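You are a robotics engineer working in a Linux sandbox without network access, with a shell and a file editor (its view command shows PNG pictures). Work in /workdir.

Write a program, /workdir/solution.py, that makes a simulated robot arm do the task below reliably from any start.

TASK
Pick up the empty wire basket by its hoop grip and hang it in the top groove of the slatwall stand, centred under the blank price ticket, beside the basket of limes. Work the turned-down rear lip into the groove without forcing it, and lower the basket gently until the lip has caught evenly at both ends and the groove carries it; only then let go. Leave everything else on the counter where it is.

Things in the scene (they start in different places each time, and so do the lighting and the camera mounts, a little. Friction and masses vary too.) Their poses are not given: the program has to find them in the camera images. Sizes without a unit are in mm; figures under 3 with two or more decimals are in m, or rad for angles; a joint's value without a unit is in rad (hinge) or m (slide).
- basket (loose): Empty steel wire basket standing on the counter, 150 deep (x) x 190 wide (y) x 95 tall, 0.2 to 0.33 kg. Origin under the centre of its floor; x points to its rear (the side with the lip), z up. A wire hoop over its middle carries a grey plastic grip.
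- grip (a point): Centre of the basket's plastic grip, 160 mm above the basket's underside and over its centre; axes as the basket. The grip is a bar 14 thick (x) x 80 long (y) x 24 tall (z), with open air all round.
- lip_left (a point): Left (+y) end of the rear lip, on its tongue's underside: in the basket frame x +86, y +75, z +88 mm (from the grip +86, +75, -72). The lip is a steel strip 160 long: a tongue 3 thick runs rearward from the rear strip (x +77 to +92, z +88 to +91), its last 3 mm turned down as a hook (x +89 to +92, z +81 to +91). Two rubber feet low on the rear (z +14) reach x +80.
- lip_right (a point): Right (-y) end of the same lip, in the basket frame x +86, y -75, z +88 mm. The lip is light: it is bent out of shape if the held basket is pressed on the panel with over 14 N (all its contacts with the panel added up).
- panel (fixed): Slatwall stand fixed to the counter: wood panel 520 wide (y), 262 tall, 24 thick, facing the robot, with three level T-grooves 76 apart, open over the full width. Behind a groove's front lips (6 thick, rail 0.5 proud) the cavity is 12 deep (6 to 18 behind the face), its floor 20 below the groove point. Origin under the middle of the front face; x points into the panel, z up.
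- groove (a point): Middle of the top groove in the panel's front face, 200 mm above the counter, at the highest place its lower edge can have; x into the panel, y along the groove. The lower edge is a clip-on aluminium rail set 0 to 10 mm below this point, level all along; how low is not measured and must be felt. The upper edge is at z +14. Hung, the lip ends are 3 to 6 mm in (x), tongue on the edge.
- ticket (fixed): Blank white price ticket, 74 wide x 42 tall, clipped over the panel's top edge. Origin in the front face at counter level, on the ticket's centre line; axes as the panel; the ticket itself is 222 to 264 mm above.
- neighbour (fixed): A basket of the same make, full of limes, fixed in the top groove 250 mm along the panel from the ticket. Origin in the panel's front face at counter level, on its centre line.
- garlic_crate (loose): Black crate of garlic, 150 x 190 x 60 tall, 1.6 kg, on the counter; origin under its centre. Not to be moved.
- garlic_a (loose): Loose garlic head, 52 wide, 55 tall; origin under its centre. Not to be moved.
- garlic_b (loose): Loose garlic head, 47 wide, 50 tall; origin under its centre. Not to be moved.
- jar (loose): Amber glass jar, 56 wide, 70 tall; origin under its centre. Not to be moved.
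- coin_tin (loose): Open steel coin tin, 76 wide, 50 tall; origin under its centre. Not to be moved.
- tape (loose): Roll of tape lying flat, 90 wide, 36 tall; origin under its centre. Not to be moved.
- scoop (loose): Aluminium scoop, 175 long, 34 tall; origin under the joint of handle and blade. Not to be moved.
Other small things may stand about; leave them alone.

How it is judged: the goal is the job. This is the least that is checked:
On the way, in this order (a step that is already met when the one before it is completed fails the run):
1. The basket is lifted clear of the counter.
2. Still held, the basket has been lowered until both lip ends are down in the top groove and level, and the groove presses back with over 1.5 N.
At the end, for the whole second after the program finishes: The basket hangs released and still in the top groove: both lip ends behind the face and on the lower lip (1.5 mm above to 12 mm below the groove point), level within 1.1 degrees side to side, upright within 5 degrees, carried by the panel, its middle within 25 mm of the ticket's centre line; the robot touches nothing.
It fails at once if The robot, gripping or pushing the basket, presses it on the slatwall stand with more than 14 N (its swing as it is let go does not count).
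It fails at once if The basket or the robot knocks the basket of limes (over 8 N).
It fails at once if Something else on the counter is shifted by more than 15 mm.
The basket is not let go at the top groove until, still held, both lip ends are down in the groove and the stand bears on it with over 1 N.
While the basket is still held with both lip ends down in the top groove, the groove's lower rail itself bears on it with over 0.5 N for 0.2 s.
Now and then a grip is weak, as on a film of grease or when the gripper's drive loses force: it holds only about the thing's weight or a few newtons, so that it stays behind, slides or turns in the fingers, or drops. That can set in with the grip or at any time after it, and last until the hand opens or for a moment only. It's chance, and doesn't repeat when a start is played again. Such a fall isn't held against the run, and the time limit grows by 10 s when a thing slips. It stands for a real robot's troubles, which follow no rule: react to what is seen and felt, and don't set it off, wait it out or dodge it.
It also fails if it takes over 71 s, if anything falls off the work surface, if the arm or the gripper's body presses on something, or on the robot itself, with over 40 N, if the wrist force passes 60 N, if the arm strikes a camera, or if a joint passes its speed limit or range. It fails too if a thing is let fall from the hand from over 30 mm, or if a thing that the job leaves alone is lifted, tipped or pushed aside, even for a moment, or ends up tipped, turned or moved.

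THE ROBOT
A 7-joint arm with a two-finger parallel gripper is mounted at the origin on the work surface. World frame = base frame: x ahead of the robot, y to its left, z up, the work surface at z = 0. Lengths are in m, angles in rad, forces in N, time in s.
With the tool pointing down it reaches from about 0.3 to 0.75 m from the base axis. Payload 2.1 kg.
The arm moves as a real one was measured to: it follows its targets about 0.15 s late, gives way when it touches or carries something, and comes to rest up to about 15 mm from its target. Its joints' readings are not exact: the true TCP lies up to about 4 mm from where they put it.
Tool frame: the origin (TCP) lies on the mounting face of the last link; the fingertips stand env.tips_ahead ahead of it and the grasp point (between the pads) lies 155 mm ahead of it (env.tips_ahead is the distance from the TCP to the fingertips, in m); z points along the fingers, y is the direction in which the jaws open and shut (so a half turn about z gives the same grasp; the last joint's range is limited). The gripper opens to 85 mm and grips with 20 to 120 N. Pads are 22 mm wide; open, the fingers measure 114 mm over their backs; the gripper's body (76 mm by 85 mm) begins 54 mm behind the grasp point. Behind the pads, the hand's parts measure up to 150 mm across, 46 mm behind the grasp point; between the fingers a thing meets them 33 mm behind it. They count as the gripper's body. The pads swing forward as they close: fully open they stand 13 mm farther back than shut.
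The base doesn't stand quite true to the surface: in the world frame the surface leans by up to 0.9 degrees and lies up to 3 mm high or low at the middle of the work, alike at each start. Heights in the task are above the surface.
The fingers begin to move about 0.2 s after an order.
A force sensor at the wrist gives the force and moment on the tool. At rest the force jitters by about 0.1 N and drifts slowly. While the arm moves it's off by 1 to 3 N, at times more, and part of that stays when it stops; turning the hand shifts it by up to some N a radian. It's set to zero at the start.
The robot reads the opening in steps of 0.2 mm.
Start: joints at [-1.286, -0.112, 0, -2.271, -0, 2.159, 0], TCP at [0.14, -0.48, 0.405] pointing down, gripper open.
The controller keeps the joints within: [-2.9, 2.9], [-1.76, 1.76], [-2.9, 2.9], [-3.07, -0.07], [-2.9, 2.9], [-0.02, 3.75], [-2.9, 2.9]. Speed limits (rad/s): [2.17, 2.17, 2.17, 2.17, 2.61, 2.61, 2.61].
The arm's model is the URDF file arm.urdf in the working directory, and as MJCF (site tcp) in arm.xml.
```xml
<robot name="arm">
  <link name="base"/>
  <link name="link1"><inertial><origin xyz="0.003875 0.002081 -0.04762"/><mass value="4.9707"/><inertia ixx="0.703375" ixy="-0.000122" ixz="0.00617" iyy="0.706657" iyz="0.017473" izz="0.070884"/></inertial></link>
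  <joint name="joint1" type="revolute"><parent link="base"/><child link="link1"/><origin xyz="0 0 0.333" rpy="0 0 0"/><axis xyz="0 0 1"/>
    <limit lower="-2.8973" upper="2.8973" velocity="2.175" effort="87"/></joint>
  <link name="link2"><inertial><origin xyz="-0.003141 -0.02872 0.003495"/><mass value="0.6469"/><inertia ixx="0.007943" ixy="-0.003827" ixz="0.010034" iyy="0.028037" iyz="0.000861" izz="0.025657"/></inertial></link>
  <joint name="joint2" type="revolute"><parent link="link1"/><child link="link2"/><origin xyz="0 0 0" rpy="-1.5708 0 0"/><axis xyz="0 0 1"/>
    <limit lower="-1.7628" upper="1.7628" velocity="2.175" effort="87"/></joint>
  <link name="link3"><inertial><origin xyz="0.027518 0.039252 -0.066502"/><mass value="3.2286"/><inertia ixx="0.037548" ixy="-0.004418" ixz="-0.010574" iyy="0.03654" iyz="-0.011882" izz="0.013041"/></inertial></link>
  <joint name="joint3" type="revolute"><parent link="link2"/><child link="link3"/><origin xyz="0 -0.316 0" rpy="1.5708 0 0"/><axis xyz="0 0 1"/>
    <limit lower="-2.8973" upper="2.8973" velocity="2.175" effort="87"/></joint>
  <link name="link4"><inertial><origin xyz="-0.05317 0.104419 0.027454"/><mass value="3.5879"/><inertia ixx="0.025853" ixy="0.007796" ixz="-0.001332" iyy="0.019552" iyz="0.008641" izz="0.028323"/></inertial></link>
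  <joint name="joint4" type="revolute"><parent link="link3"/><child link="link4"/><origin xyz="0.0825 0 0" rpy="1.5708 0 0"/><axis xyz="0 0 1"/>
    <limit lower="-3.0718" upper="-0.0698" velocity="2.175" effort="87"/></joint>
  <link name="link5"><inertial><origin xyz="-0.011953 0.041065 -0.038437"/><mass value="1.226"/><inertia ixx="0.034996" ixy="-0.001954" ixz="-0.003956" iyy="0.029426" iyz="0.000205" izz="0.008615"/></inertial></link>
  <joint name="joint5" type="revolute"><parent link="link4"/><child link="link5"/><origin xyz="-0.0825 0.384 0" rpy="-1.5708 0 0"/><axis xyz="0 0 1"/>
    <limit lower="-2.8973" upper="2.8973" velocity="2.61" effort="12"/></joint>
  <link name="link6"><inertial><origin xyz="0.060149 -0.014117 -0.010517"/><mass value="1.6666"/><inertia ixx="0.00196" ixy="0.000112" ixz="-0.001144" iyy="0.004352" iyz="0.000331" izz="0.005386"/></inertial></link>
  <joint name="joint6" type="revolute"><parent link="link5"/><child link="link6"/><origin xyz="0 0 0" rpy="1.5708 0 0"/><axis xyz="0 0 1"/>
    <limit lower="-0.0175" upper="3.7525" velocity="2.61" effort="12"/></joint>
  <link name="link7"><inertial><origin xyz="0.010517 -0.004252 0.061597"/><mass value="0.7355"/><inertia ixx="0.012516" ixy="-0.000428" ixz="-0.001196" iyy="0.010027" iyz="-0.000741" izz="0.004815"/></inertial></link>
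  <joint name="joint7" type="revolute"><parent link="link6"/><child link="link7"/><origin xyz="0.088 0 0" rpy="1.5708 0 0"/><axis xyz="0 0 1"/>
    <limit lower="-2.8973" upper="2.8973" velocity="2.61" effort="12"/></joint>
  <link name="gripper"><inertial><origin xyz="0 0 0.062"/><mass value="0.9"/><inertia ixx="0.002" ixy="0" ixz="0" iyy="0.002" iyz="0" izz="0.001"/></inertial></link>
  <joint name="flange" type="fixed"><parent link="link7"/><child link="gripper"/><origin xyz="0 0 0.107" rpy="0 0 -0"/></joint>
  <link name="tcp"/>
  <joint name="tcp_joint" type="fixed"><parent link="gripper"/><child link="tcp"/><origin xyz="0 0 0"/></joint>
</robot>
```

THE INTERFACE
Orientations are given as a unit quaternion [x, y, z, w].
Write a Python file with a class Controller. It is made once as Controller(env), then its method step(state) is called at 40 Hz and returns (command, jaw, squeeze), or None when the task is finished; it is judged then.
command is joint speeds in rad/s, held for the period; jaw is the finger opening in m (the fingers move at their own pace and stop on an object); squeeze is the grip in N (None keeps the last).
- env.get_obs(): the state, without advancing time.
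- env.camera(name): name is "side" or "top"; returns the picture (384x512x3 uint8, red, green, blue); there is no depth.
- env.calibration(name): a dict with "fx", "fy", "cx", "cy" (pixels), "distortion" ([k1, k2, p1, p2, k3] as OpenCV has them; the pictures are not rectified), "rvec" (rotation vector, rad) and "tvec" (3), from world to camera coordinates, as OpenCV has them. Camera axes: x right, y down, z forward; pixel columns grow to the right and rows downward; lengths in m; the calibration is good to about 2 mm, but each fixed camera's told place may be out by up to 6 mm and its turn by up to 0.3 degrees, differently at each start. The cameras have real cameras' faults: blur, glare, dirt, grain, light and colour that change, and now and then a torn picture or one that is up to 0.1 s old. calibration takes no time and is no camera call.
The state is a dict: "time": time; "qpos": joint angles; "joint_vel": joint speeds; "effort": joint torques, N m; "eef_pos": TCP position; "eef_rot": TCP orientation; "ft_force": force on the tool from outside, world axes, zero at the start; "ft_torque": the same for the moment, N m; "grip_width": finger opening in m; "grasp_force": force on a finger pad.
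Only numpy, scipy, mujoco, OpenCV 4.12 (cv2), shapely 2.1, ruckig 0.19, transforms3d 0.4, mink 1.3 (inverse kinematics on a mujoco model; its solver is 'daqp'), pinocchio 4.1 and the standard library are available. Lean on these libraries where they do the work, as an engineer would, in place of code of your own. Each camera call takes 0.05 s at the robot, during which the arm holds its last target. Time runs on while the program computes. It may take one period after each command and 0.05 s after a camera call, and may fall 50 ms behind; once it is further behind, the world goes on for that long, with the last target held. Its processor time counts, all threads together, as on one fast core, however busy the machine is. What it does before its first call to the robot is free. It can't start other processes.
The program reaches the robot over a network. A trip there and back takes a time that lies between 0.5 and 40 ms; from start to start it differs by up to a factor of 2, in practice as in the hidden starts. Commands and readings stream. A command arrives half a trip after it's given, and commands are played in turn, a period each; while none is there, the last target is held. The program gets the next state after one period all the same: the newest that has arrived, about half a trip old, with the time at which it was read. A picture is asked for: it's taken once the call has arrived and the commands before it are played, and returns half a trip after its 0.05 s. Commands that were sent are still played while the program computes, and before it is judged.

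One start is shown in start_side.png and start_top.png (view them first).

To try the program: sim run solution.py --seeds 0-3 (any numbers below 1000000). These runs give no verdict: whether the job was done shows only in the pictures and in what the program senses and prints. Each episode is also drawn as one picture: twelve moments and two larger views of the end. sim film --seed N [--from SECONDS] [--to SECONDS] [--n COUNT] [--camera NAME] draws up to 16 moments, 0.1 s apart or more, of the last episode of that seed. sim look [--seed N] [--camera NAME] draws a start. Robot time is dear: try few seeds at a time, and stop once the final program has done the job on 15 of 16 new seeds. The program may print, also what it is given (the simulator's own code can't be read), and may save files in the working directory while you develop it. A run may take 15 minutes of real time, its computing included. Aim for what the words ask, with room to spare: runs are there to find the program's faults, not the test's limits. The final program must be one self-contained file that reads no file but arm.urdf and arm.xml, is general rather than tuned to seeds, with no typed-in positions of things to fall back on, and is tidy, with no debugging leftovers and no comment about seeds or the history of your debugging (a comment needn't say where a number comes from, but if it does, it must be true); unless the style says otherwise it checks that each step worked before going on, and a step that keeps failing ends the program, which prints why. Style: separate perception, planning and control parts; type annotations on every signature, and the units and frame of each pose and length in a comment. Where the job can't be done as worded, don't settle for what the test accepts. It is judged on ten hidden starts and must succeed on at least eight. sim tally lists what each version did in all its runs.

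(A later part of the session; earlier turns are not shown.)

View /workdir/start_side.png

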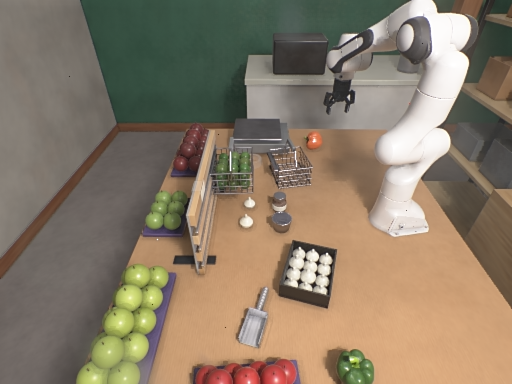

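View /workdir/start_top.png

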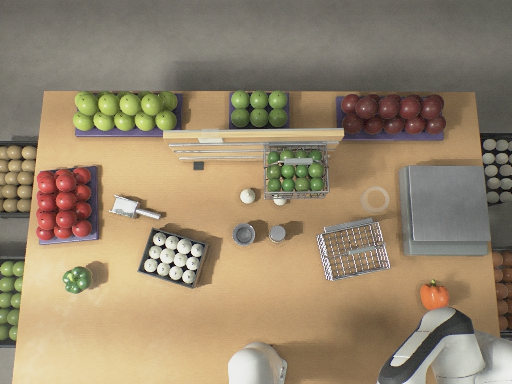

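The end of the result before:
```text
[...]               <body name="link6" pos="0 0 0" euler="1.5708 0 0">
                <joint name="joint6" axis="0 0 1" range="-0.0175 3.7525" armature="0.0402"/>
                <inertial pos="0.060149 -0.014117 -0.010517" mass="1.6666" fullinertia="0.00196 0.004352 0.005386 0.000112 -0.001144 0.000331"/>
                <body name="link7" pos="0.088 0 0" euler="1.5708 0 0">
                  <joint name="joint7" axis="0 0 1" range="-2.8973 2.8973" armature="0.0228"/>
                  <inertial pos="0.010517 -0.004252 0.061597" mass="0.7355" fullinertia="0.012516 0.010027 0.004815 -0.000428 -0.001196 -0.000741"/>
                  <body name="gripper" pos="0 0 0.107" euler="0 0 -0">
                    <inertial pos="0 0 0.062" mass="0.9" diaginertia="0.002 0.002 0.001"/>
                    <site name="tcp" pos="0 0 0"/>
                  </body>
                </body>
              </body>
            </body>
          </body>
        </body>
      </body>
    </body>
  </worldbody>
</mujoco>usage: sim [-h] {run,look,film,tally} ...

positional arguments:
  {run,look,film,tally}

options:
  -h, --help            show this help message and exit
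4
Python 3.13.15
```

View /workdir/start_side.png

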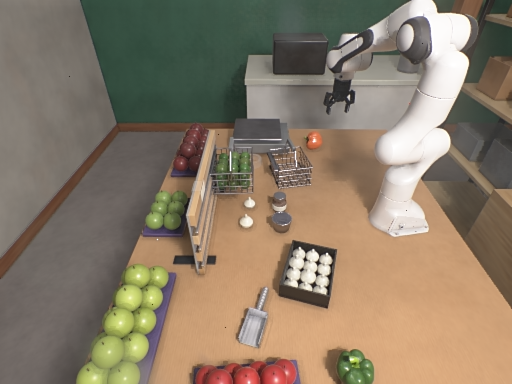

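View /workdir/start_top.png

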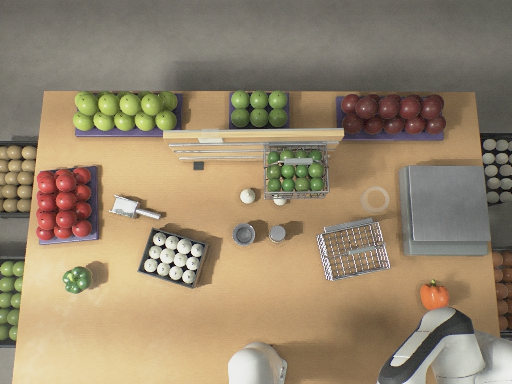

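```bash
cd /workdir; for c in run look film tally; do sim $c --help; done; ls pics; sim tally; sim look --seed 1; ls pics
```

```text
usage: sim run [-h] [--seeds SEEDS] [--film] program

positional arguments:
  program

options:
  -h, --help     show this help message and exit
  --seeds SEEDS
  --film
usage: sim look [-h] [--seed SEED] [--camera CAMERA]

options:
  -h, --help       show this help message and exit
  --seed SEED
  --camera CAMERA
usage: sim film [-h] [--seed SEED] [--from START] [--to STOP] [--n N]
                [--camera CAMERA]

options:
  -h, --help       show this help message and exit
  --seed SEED
  --from START
  --to STOP
  --n N
  --camera CAMERA
usage: sim tally [-h] [program]

positional arguments:
  program

options:
  -h, --help  show this help message and exit
no runs yet
picture: /workdir/pics/look_1.png
look_1.png
```

View /workdir/pics/look_1.png

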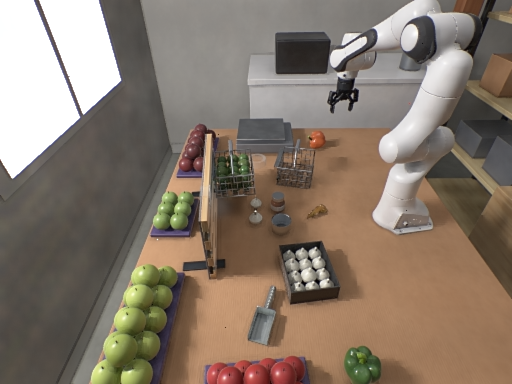

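```bash
cd /workdir; mkdir -p data dev; cat > dev/cap.py <<'E'
import numpy as np, pickle, time, os
class Controller:
    def __init__(s, env):
        s.env=env
    def step(s, st):
        e=s.env
        d={'cal':{n:e.calibration(n) for n in('top','side')},'st':st,'tips':e.tips_ahead}
        d['im']={n:[e.camera(n) for i in range(6)] for n in('top','side')}
        k=len(os.listdir('/workdir/data'))
        fn='/workdir/data/cap_%.6f.pkl'%abs(d['cal']['top']['tvec'][0])
        pickle.dump(d,open(fn,'wb'))
        print(fn, e.get_obs()['time'])
        return None
E
time sim run dev/cap.py --seeds 0-11; ls data pics
```

```text
seed 0: ran (1.91 s)
  peaks (forces smoothed over 0.04 s; joint_speed as a share of its limit): {'wrist_N': 0.05, 'joint_speed': 0.0}
  printed:
    /workdir/data/cap_0.002623.pkl 0.6083
seed 1: ran (1.92 s)
  peaks (forces smoothed over 0.04 s; joint_speed as a share of its limit): {'wrist_N': 0.05, 'joint_speed': 0.0}
  printed:
    /workdir/data/cap_0.037662.pkl 0.625
seed 2: ran (1.92 s)
  peaks (forces smoothed over 0.04 s; joint_speed as a share of its limit): {'wrist_N': 0.05, 'joint_speed': 0.0}
  printed:
    /workdir/data/cap_0.010511.pkl 0.6167
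seed 3: ran (1.92 s)
  peaks (forces smoothed over 0.04 s; joint_speed as a share of its limit): {'wrist_N': 0.05, 'joint_speed': 0.0}
  printed:
    /workdir/data/cap_0.013791.pkl 0.6167
seed 4: ran (1.92 s)
  peaks (forces smoothed over 0.04 s; joint_speed as a share of its limit): {'wrist_N': 0.05, 'joint_speed': 0.0}
  printed:
    /workdir/data/cap_0.033551.pkl 0.6167
seed 5: ran (1.92 s)
  peaks (forces smoothed over 0.04 s; joint_speed as a share of its limit): {'wrist_N': 0.05, 'joint_speed': 0.0}
  printed:
    /workdir/data/cap_0.008978.pkl 0.6167
seed 6: ran (1.92 s)
  peaks (forces smoothed over 0.04 s; joint_speed as a share of its limit): {'wrist_N': 0.05, 'joint_speed': 0.0}
  printed:
    /workdir/data/cap_0.010013.pkl 0.6167
seed 7: ran (1.92 s)
  peaks (forces smoothed over 0.04 s; joint_speed as a share of its limit): {'wrist_N': 0.05, 'joint_speed': 0.0}
  printed:
    /workdir/data/cap_0.040006.pkl 0.6167
seed 8: ran (1.91 s)
  peaks (forces smoothed over 0.04 s; joint_speed as a share of its limit): {'wrist_N': 0.05, 'joint_speed': 0.0}
  printed:
    /workdir/data/cap_0.023790.pkl 0.6083
seed 9: ran (1.92 s)
  peaks (forces smoothed over 0.04 s; joint_speed as a share of its limit): {'wrist_N': 0.05, 'joint_speed': 0.0}
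  printed:
    /workdir/data/cap_0.021073.pkl 0.6167
seed 10: ran (1.92 s)
  peaks (forces smoothed over 0.04 s; joint_speed as a share of its limit): {'wrist_N': 0.05, 'joint_speed': 0.0}
  printed:
    /workdir/data/cap_0.018289.pkl 0.625
seed 11: ran (1.92 s)
  peaks (forces smoothed over 0.04 s; joint_speed as a share of its limit): {'wrist_N': 0.05, 'joint_speed': 0.0}
  printed:
    /workdir/data/cap_0.026008.pkl 0.625
12 run
data:
cap_0.002623.pkl
cap_0.008978.pkl
cap_0.010013.pkl
cap_0.010511.pkl
cap_0.013791.pkl
cap_0.018289.pkl
cap_0.021073.pkl
cap_0.023790.pkl
cap_0.026008.pkl
cap_0.033551.pkl
cap_0.037662.pkl
cap_0.040006.pkl

pics:
look_1.png

real	0m20.737s
user	0m0.013s
sys	0m0.009s
```

```bash
cd /workdir/data; i=0; for k in 002623 037662 010511 013791 033551 008978 010013 040006 023790 021073 018289 026008; do mv cap_0.$k.pkl s$i.pkl; i=$((i+1)); done; cd ..; cat > dev/v.py <<'E'
import pickle,numpy as np,cv2
np.set_printoptions(precision=4,suppress=True)
D=[pickle.load(open(f'data/s{i}.pkl','rb')) for i in range(12)]
print(D[0]['st'],D[0]['tips'])
for d in D[:4]:
  for n in('top','side'):
    c=d['cal'][n];R=cv2.Rodrigues(np.array(c['rvec']))[0];print(n,c,-R.T@np.array(c['tvec']),R[2])
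for n in('top','side'):
  ims=[np.median(d['im'][n],0).astype(np.uint8)[...,::-1] for d in D]
  cv2.imwrite(f'pics/all_{n}.png',np.vstack([np.hstack(ims[i:i+3]) for i in range(0,12,3)]))
E
python3 dev/v.py
```

View /workdir/pics/all_top.png

View /workdir/pics/all_side.png

```text
{'time': 0.0, 'qpos': array([-1.286 , -0.11  ,  0.    , -2.2704, -0.    ,  2.1594,  0.    ]), 'joint_vel': array([-0.0033, -0.0024, -0.0029, -0.0004,  0.0017,  0.005 ,  0.    ]), 'effort': array([  0.2288, -26.5548,   0.1842,  22.5962,   0.5793,   2.4956,
        -0.0356]), 'eef_pos': array([ 0.1405, -0.4801,  0.4041]), 'eef_rot': array([ 0.8003, -0.5996, -0.0004, -0.0003]), 'ft_force': array([0., 0., 0.]), 'ft_torque': array([-0.0015, -0.001 , -0.0023]), 'grasp_force': 0.0, 'grip_width': 0.085314} 0.1734
top {'fx': 369.616, 'fy': 369.728, 'cx': 258.42266666666666, 'cy': 193.20133333333334, 'distortion': array([ 0.0059, -0.0444, -0.0001, -0.0001,  0.03  ]), 'rvec': array([ 2.1223, -2.1365,  0.2018]), 'tvec': array([0.0026, 0.557 , 1.1752])} [0.3354 0.0084 1.2565] [ 0.1808 -0.0077 -0.9835]
side {'fx': 312.088, 'fy': 311.704, 'cx': 254.596, 'cy': 193.084, 'distortion': array([-0.0535,  0.0622,  0.    ,  0.0009, -0.0204]), 'rvec': array([-0.0872,  2.8131, -1.3936]), 'tvec': array([0.539 , 0.1304, 1.2113])} [0.516  0.9107 0.8241] [ 0.0237 -0.795  -0.6062]
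top {'fx': 369.616, 'fy': 369.728, 'cx': 258.42266666666666, 'cy': 193.20133333333334, 'distortion': array([ 0.0059, -0.0444, -0.0001, -0.0001,  0.03  ]), 'rvec': array([ 2.076 , -2.1662,  0.2022]), 'tvec': array([0.0377, 0.5526, 1.1947])} [0.318  0.0191 1.2777] [ 0.1889 -0.0039 -0.982 ]
side {'fx': 312.088, 'fy': 311.704, 'cx': 254.596, 'cy': 193.084, 'distortion': array([-0.0535,  0.0622,  0.    ,  0.0009, -0.0204]), 'rvec': array([ 0.021 , -2.8062,  1.3761]), 'tvec': array([0.5404, 0.0991, 1.2341])} [0.5157 0.9251 0.8385] [ 0.0203 -0.7904 -0.6122]
top {'fx': 369.616, 'fy': 369.728, 'cx': 258.42266666666666, 'cy': 193.20133333333334, 'distortion': array([ 0.0059, -0.0444, -0.0001, -0.0001,  0.03  ]), 'rvec': array([ 2.1569, -2.1192,  0.2319]), 'tvec': array([-0.0105,  0.5604,  1.2005])} [0.3295 0.036  1.2828] [ 0.1844 -0.0293 -0.9824]
side {'fx': 312.088, 'fy': 311.704, 'cx': 254.596, 'cy': 193.084, 'distortion': array([-0.0535,  0.0622,  0.    ,  0.0009, -0.0204]), 'rvec': array([ 0.0899, -2.8094,  1.3689]), 'tvec': array([0.5555, 0.129 , 1.2411])} [0.5121 0.9291 0.8603] [ 0.0388 -0.7864 -0.6165]
top {'fx': 369.616, 'fy': 369.728, 'cx': 258.42266666666666, 'cy': 193.20133333333334, 'distortion': array([ 0.0059, -0.0444, -0.0001, -0.0001,  0.03  ]), 'rvec': array([ 2.1634, -2.1143,  0.1623]), 'tvec': array([0.0138, 0.5372, 1.2153])} [0.3426 0.0192 1.2837] [ 0.1545  0.0055 -0.988 ]
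side {'fx': 312.088, 'fy': 311.704, 'cx': 254.596, 'cy': 193.084, 'distortion': array([-0.0535,  0.0622,  0.    ,  0.0009, -0.0204]), 'rvec': array([ 0.0759, -2.7883,  1.4309]), 'tvec': array([0.5246, 0.1457, 1.226 ])} [0.4955 0.9346 0.8249] [ 0.028  -0.8118 -0.5833]
```

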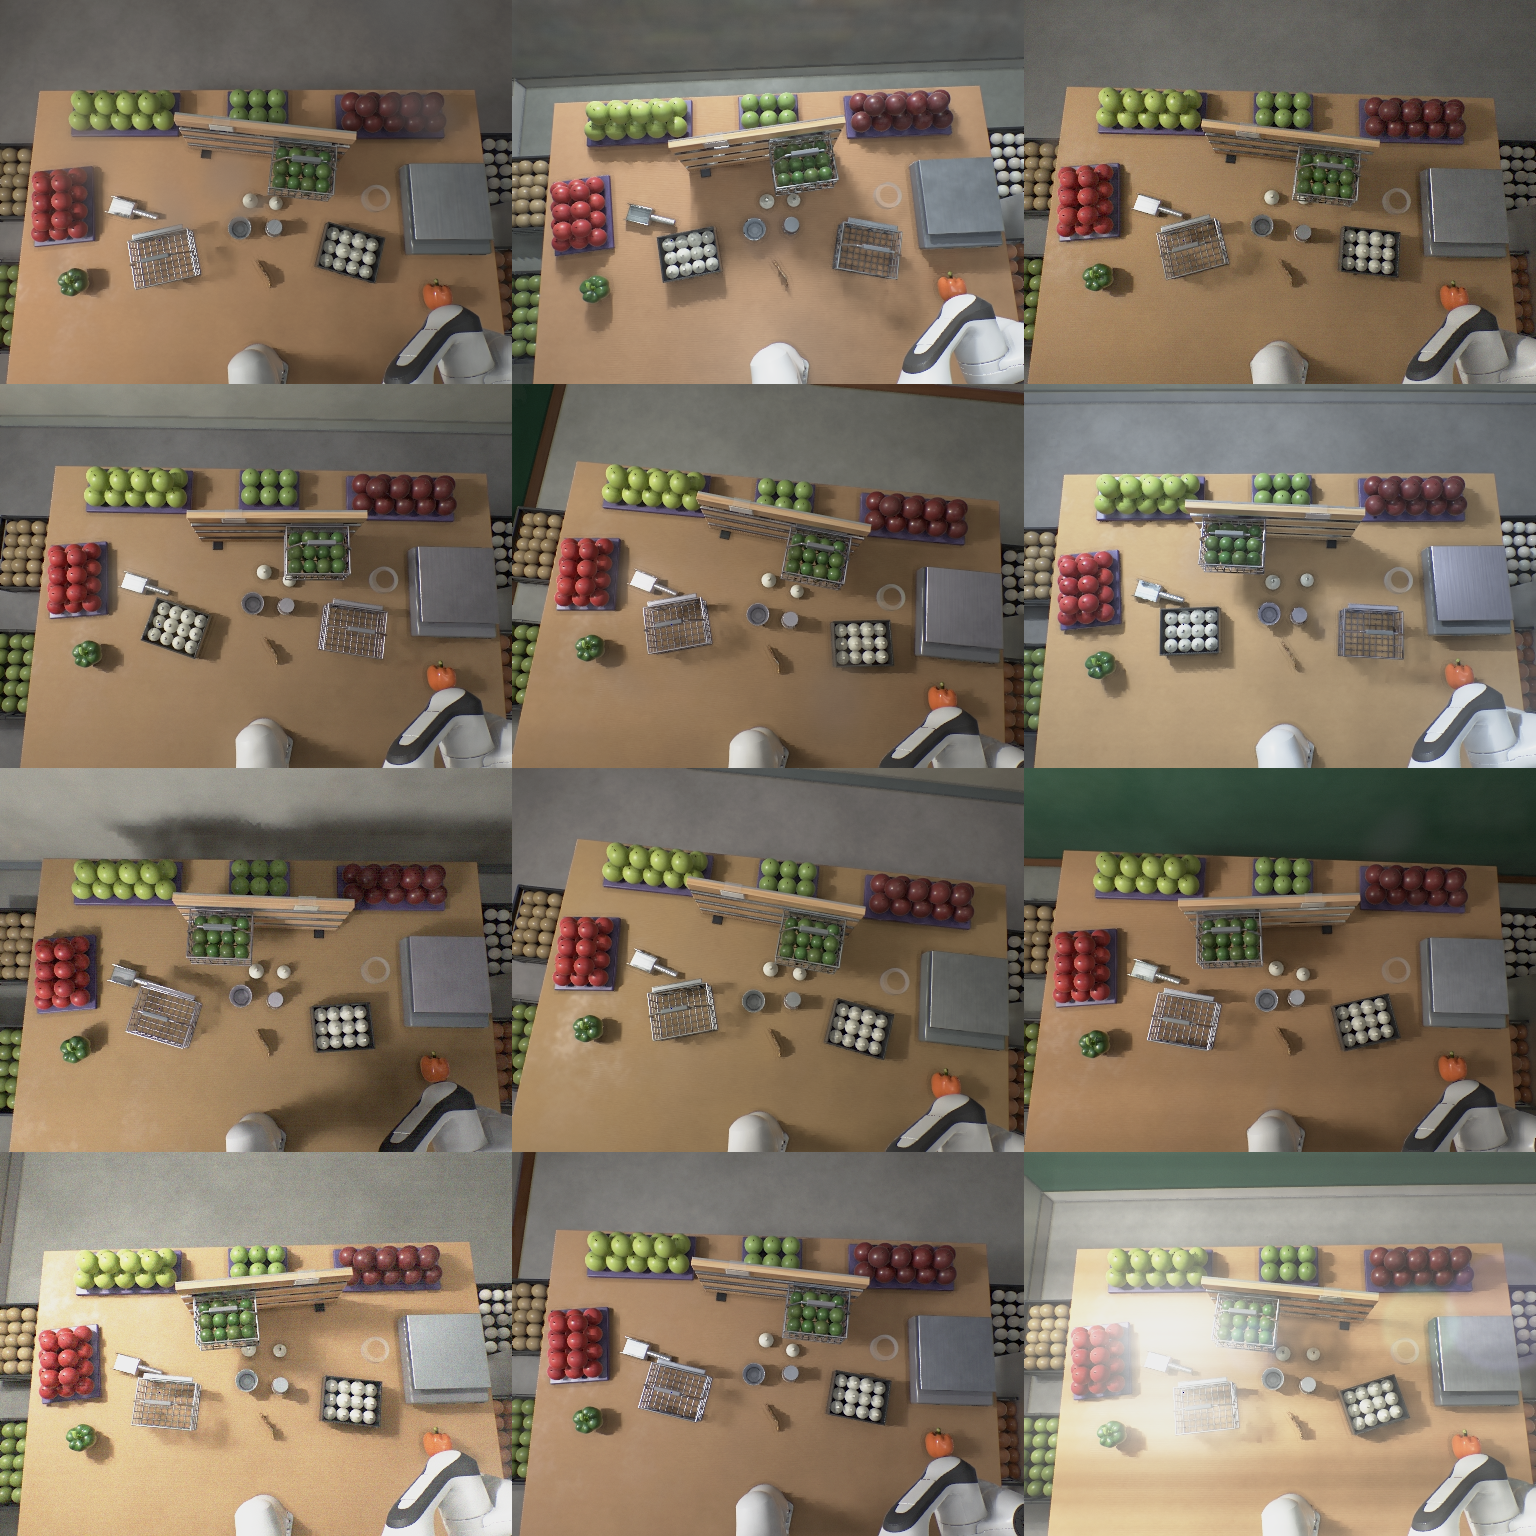

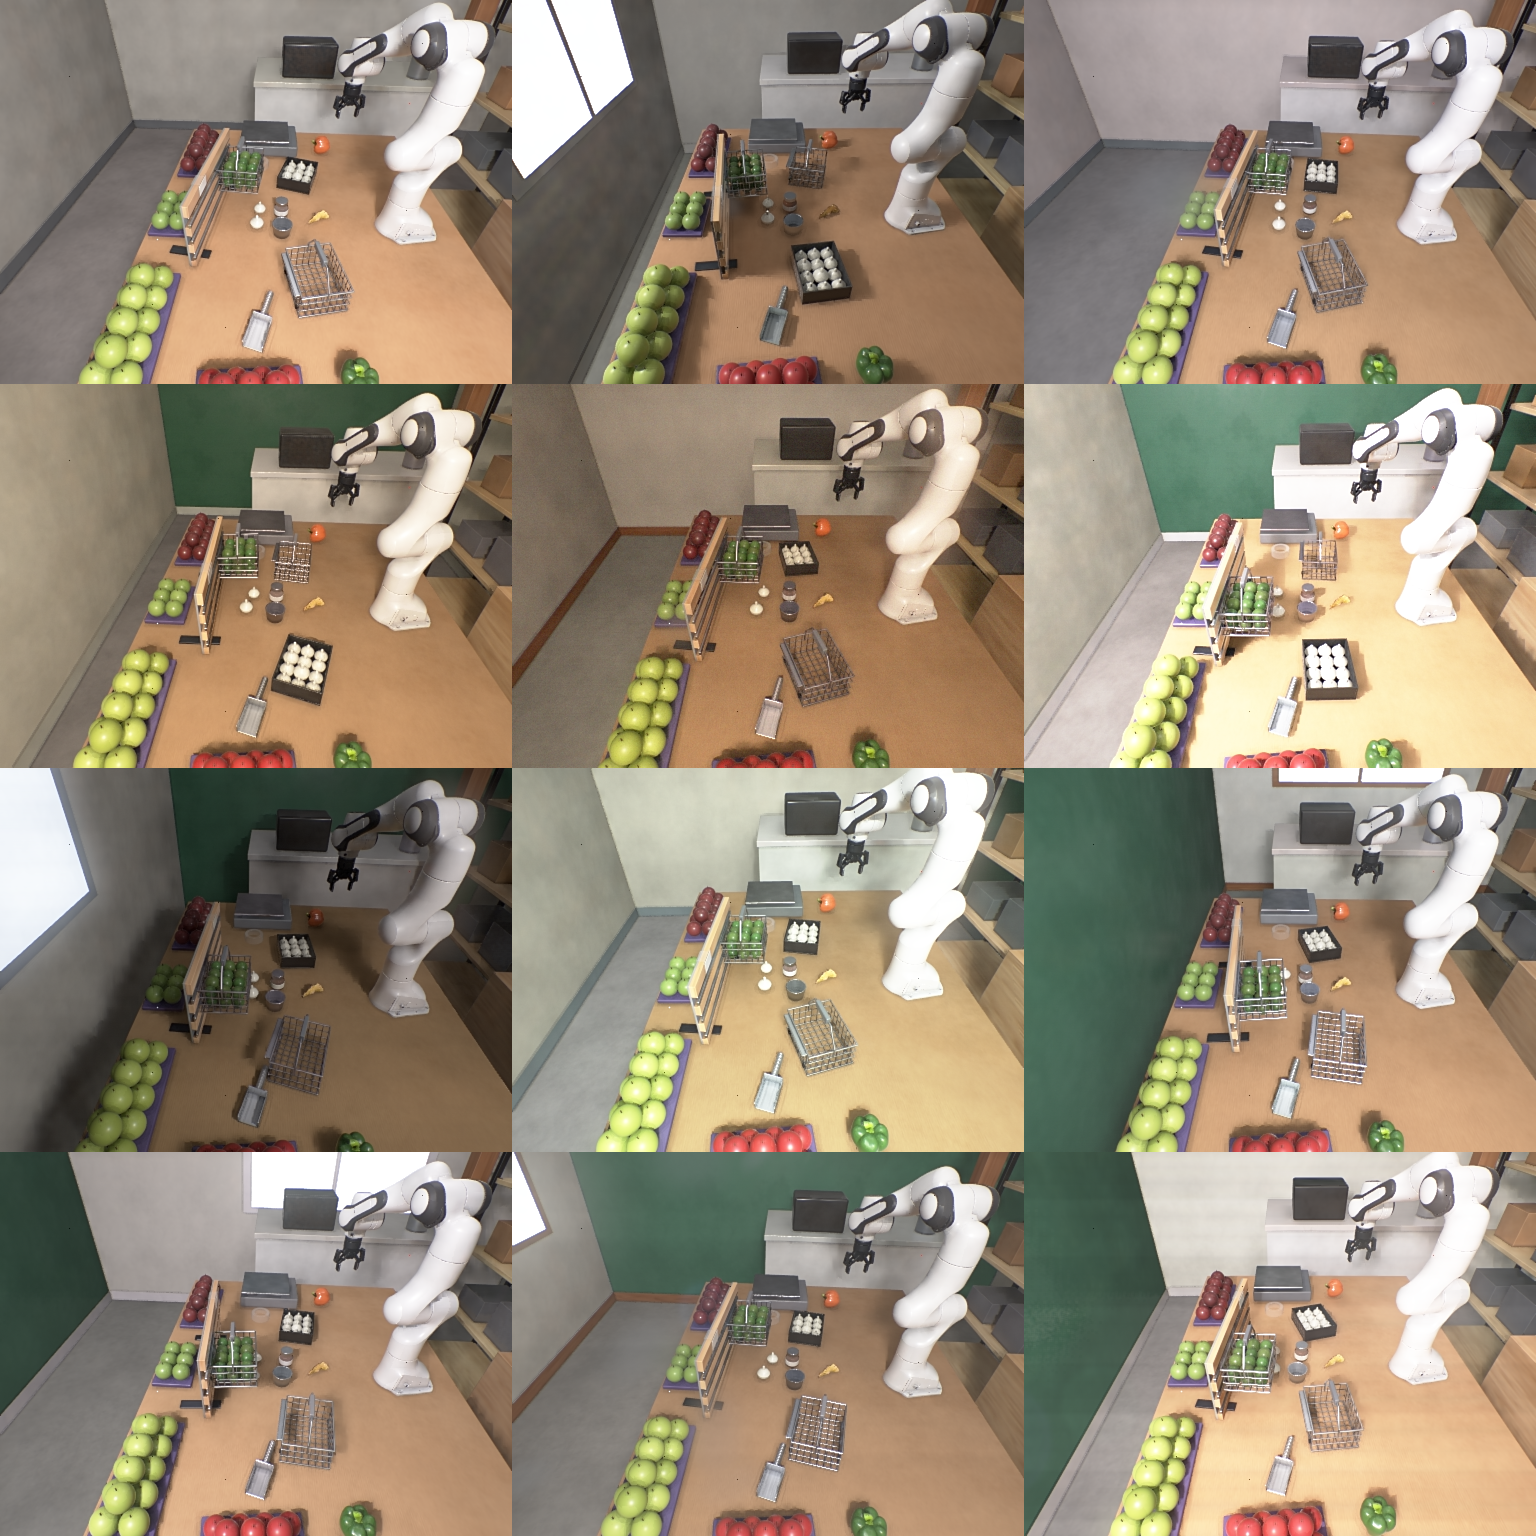

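```bash
cd /workdir; cat > dev/v2.py <<'E'
import pickle,numpy as np,cv2
D=[pickle.load(open(f'data/s{i}.pkl','rb')) for i in range(12)]
def crop(i,n,x,y,w,h,k):
    im=np.mean(D[i]['im'][n],0).astype(np.uint8)[...,::-1]
    return cv2.resize(im[y:y+h,x:x+w],None,fx=k,fy=k,interpolation=cv2.INTER_CUBIC)
cv2.imwrite('pics/z1.png',np.vstack([np.hstack([crop(0,'top',115,210,100,90,7),crop(0,'side',270,232,100,90,7)]),np.hstack([crop(11,'top',135,210,100,90,7),crop(8,'side',270,232,100,90,7)])]))
cv2.imwrite('pics/z2.png',np.vstack([crop(0,'top',160,100,210,75,7),crop(11,'top',160,115,210,75,7),crop(5,'top',150,105,210,75,7)]))
cv2.imwrite('pics/z3.png',np.hstack([crop(0,'side',165,120,100,160,6),crop(1,'side',170,120,90,160,6),crop(8,'side',175,130,100,160,6)]))
E
python3 dev/v2.py
```

View /workdir/pics/z1.png

View /workdir/pics/z2.png

View /workdir/pics/z3.png

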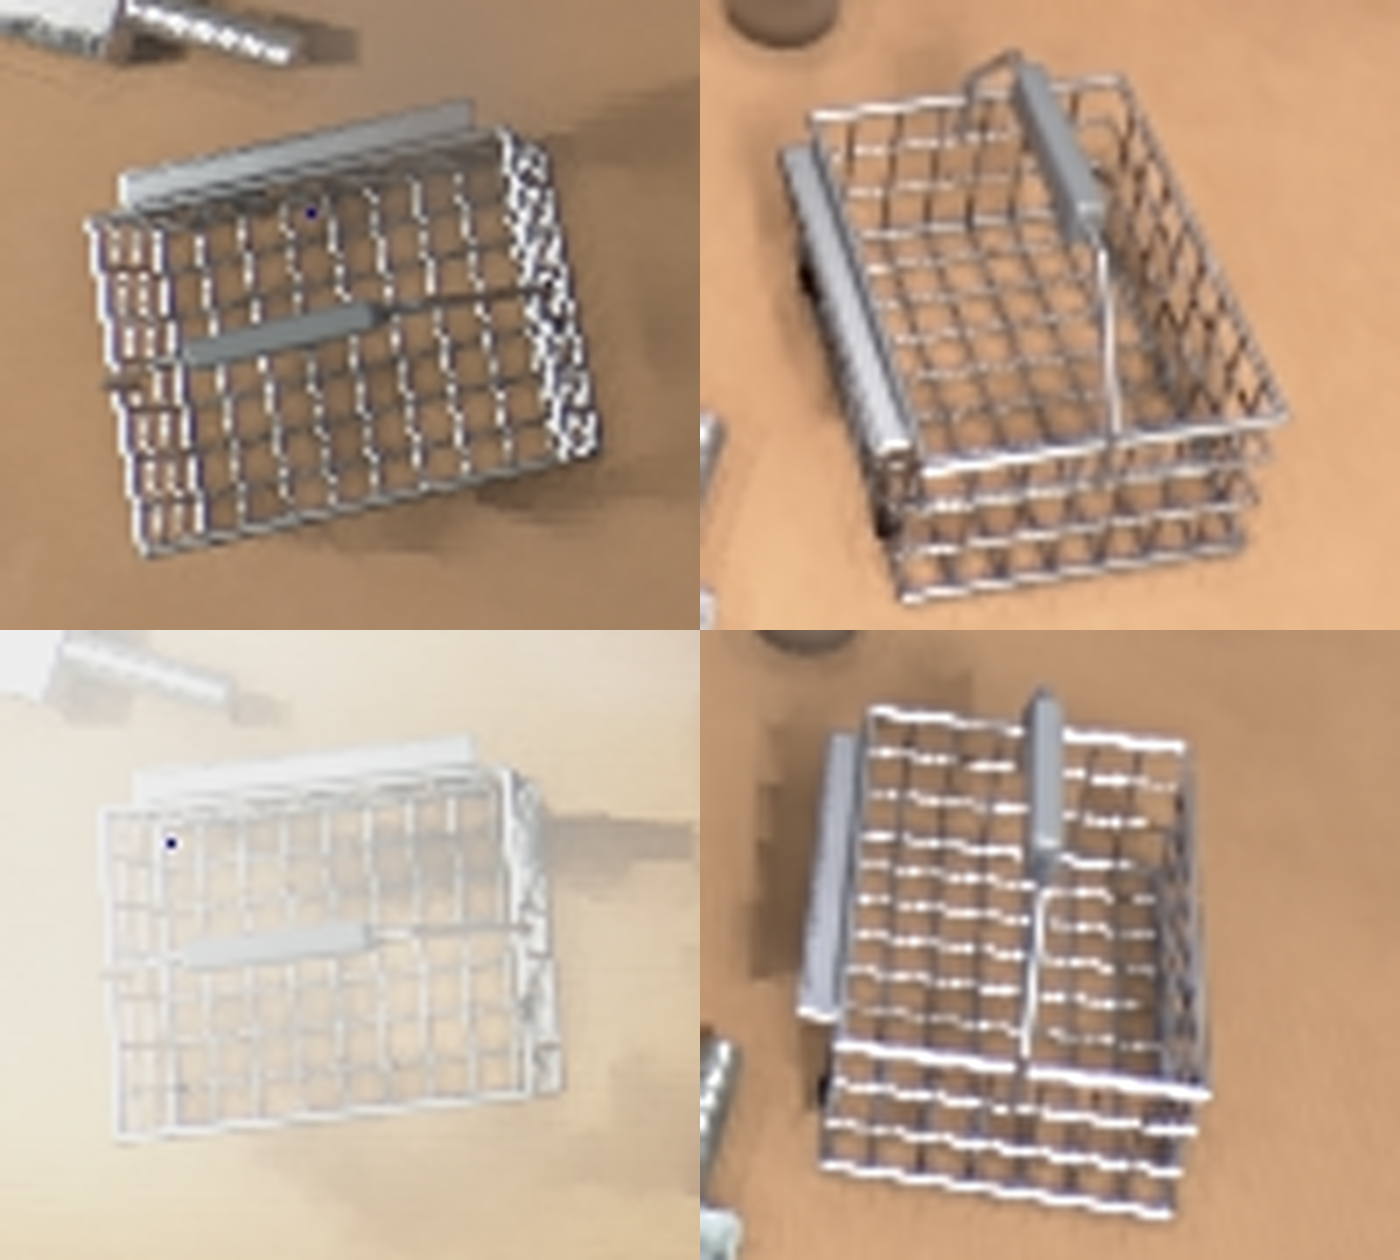

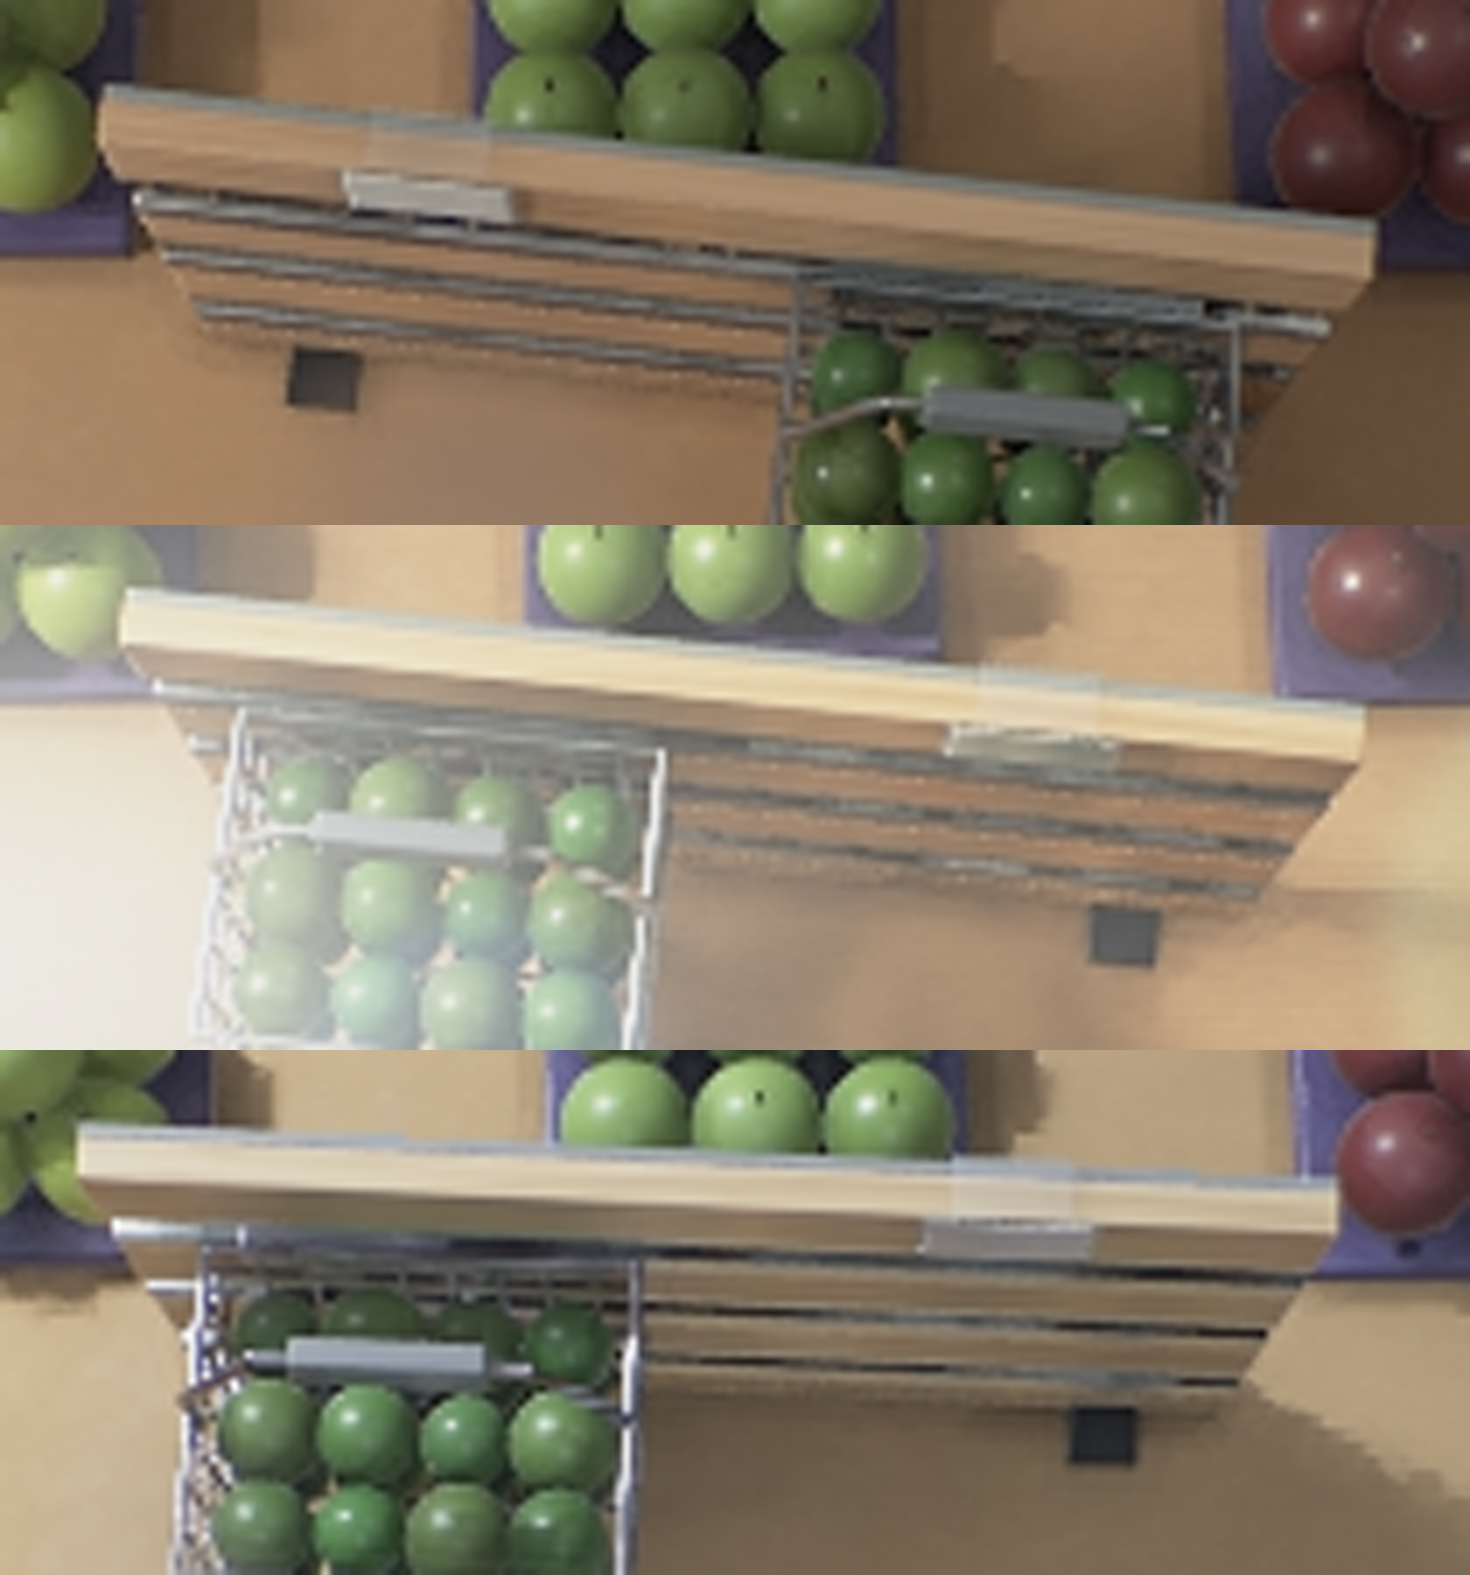

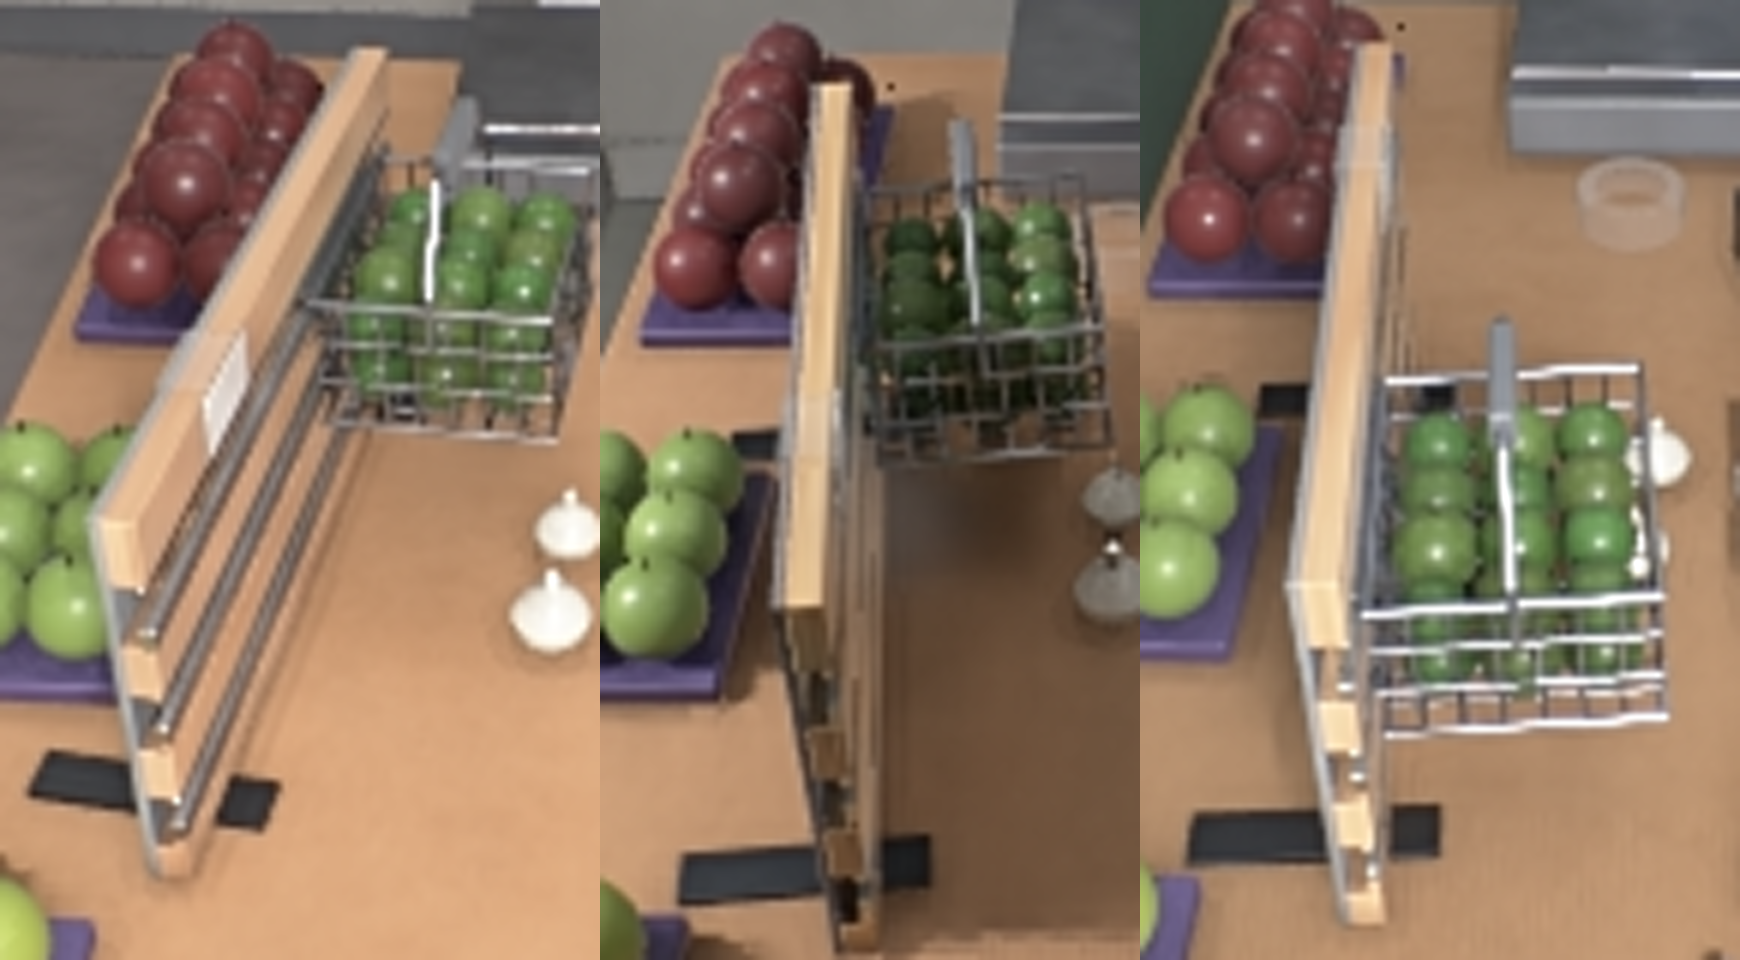

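```bash
cd /workdir; cat > dev/v3.py <<'E'
import pickle,numpy as np,cv2
D=[pickle.load(open(f'data/s{i}.pkl','rb')) for i in range(12)]
rows=[]
for i in (0,11,6):
    r=[]
    for n,(x,y) in(('top',(110,100)),('side',(150,120))):
        im=np.median(D[i]['im'][n],0).astype(np.float32)[y:y+210,x:x+260]
        s=(im[...,0]-im[...,2])/(im[...,0]+im[...,2]+10)
        r.append(cv2.resize(np.clip(s*500+60,0,255).astype(np.uint8),None,fx=2.7,fy=2.7,interpolation=cv2.INTER_CUBIC))
    rows.append(np.hstack(r))
cv2.imwrite('pics/z1.png',np.vstack(rows))
for d in D:
    print([ (np.round(np.std(np.array(d['im'][n],float),0).mean(),1), np.round(np.array(d['im'][n],float).mean((1,2,3))).tolist()) for n in('top','side')])
E
python3 dev/v3.py
```

View /workdir/pics/z1.png

```text
[(np.float64(2.1), [101.0, 105.0, 99.0, 103.0, 103.0, 103.0]), (np.float64(5.6), [146.0, 142.0, 142.0, 142.0, 142.0, 157.0])]
[(np.float64(18.1), [105.0, 130.0, 123.0, 123.0, 75.0, 117.0]), (np.float64(8.0), [114.0, 114.0, 133.0, 127.0, 114.0, 113.0])]
[(np.float64(8.4), [98.0, 112.0, 98.0, 93.0, 98.0, 110.0]), (np.float64(2.7), [142.0, 141.0, 144.0, 149.0, 141.0, 142.0])]
[(np.float64(8.2), [97.0, 84.0, 105.0, 105.0, 105.0, 105.0]), (np.float64(8.0), [127.0, 111.0, 127.0, 111.0, 131.0, 127.0])]
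[(np.float64(3.6), [97.0, 97.0, 98.0, 102.0, 98.0, 97.0]), (np.float64(7.9), [116.0, 127.0, 119.0, 116.0, 104.0, 121.0])]
[(np.float64(21.9), [133.0, 110.0, 172.0, 128.0, 106.0, 143.0]), (np.float64(2.5), [180.0, 175.0, 180.0, 180.0, 182.0, 180.0])]
[(np.float64(5.5), [107.0, 107.0, 106.0, 109.0, 106.0, 108.0]), (np.float64(4.1), [87.0, 88.0, 88.0, 88.0, 85.0, 90.0])]
[(np.float64(12.6), [102.0, 92.0, 102.0, 129.0, 92.0, 111.0]), (np.float64(6.6), [180.0, 182.0, 168.0, 169.0, 167.0, 168.0])]
[(np.float64(5.1), [86.0, 85.0, 77.0, 87.0, 83.0, 87.0]), (np.float64(8.0), [125.0, 109.0, 131.0, 131.0, 125.0, 131.0])]
[(np.float64(14.1), [156.0, 161.0, 156.0, 143.0, 173.0, 137.0]), (np.float64(4.5), [126.0, 137.0, 138.0, 131.0, 138.0, 137.0])]
[(np.float64(8.7), [109.0, 108.0, 109.0, 89.0, 109.0, 94.0]), (np.float64(7.1), [130.0, 123.0, 130.0, 125.0, 128.0, 128.0])]
[(np.float64(14.2), [162.0, 165.0, 158.0, 164.0, 158.0, 159.0]), (np.float64(18.4), [154.0, 166.0, 160.0, 155.0, 154.0, 164.0])]
```

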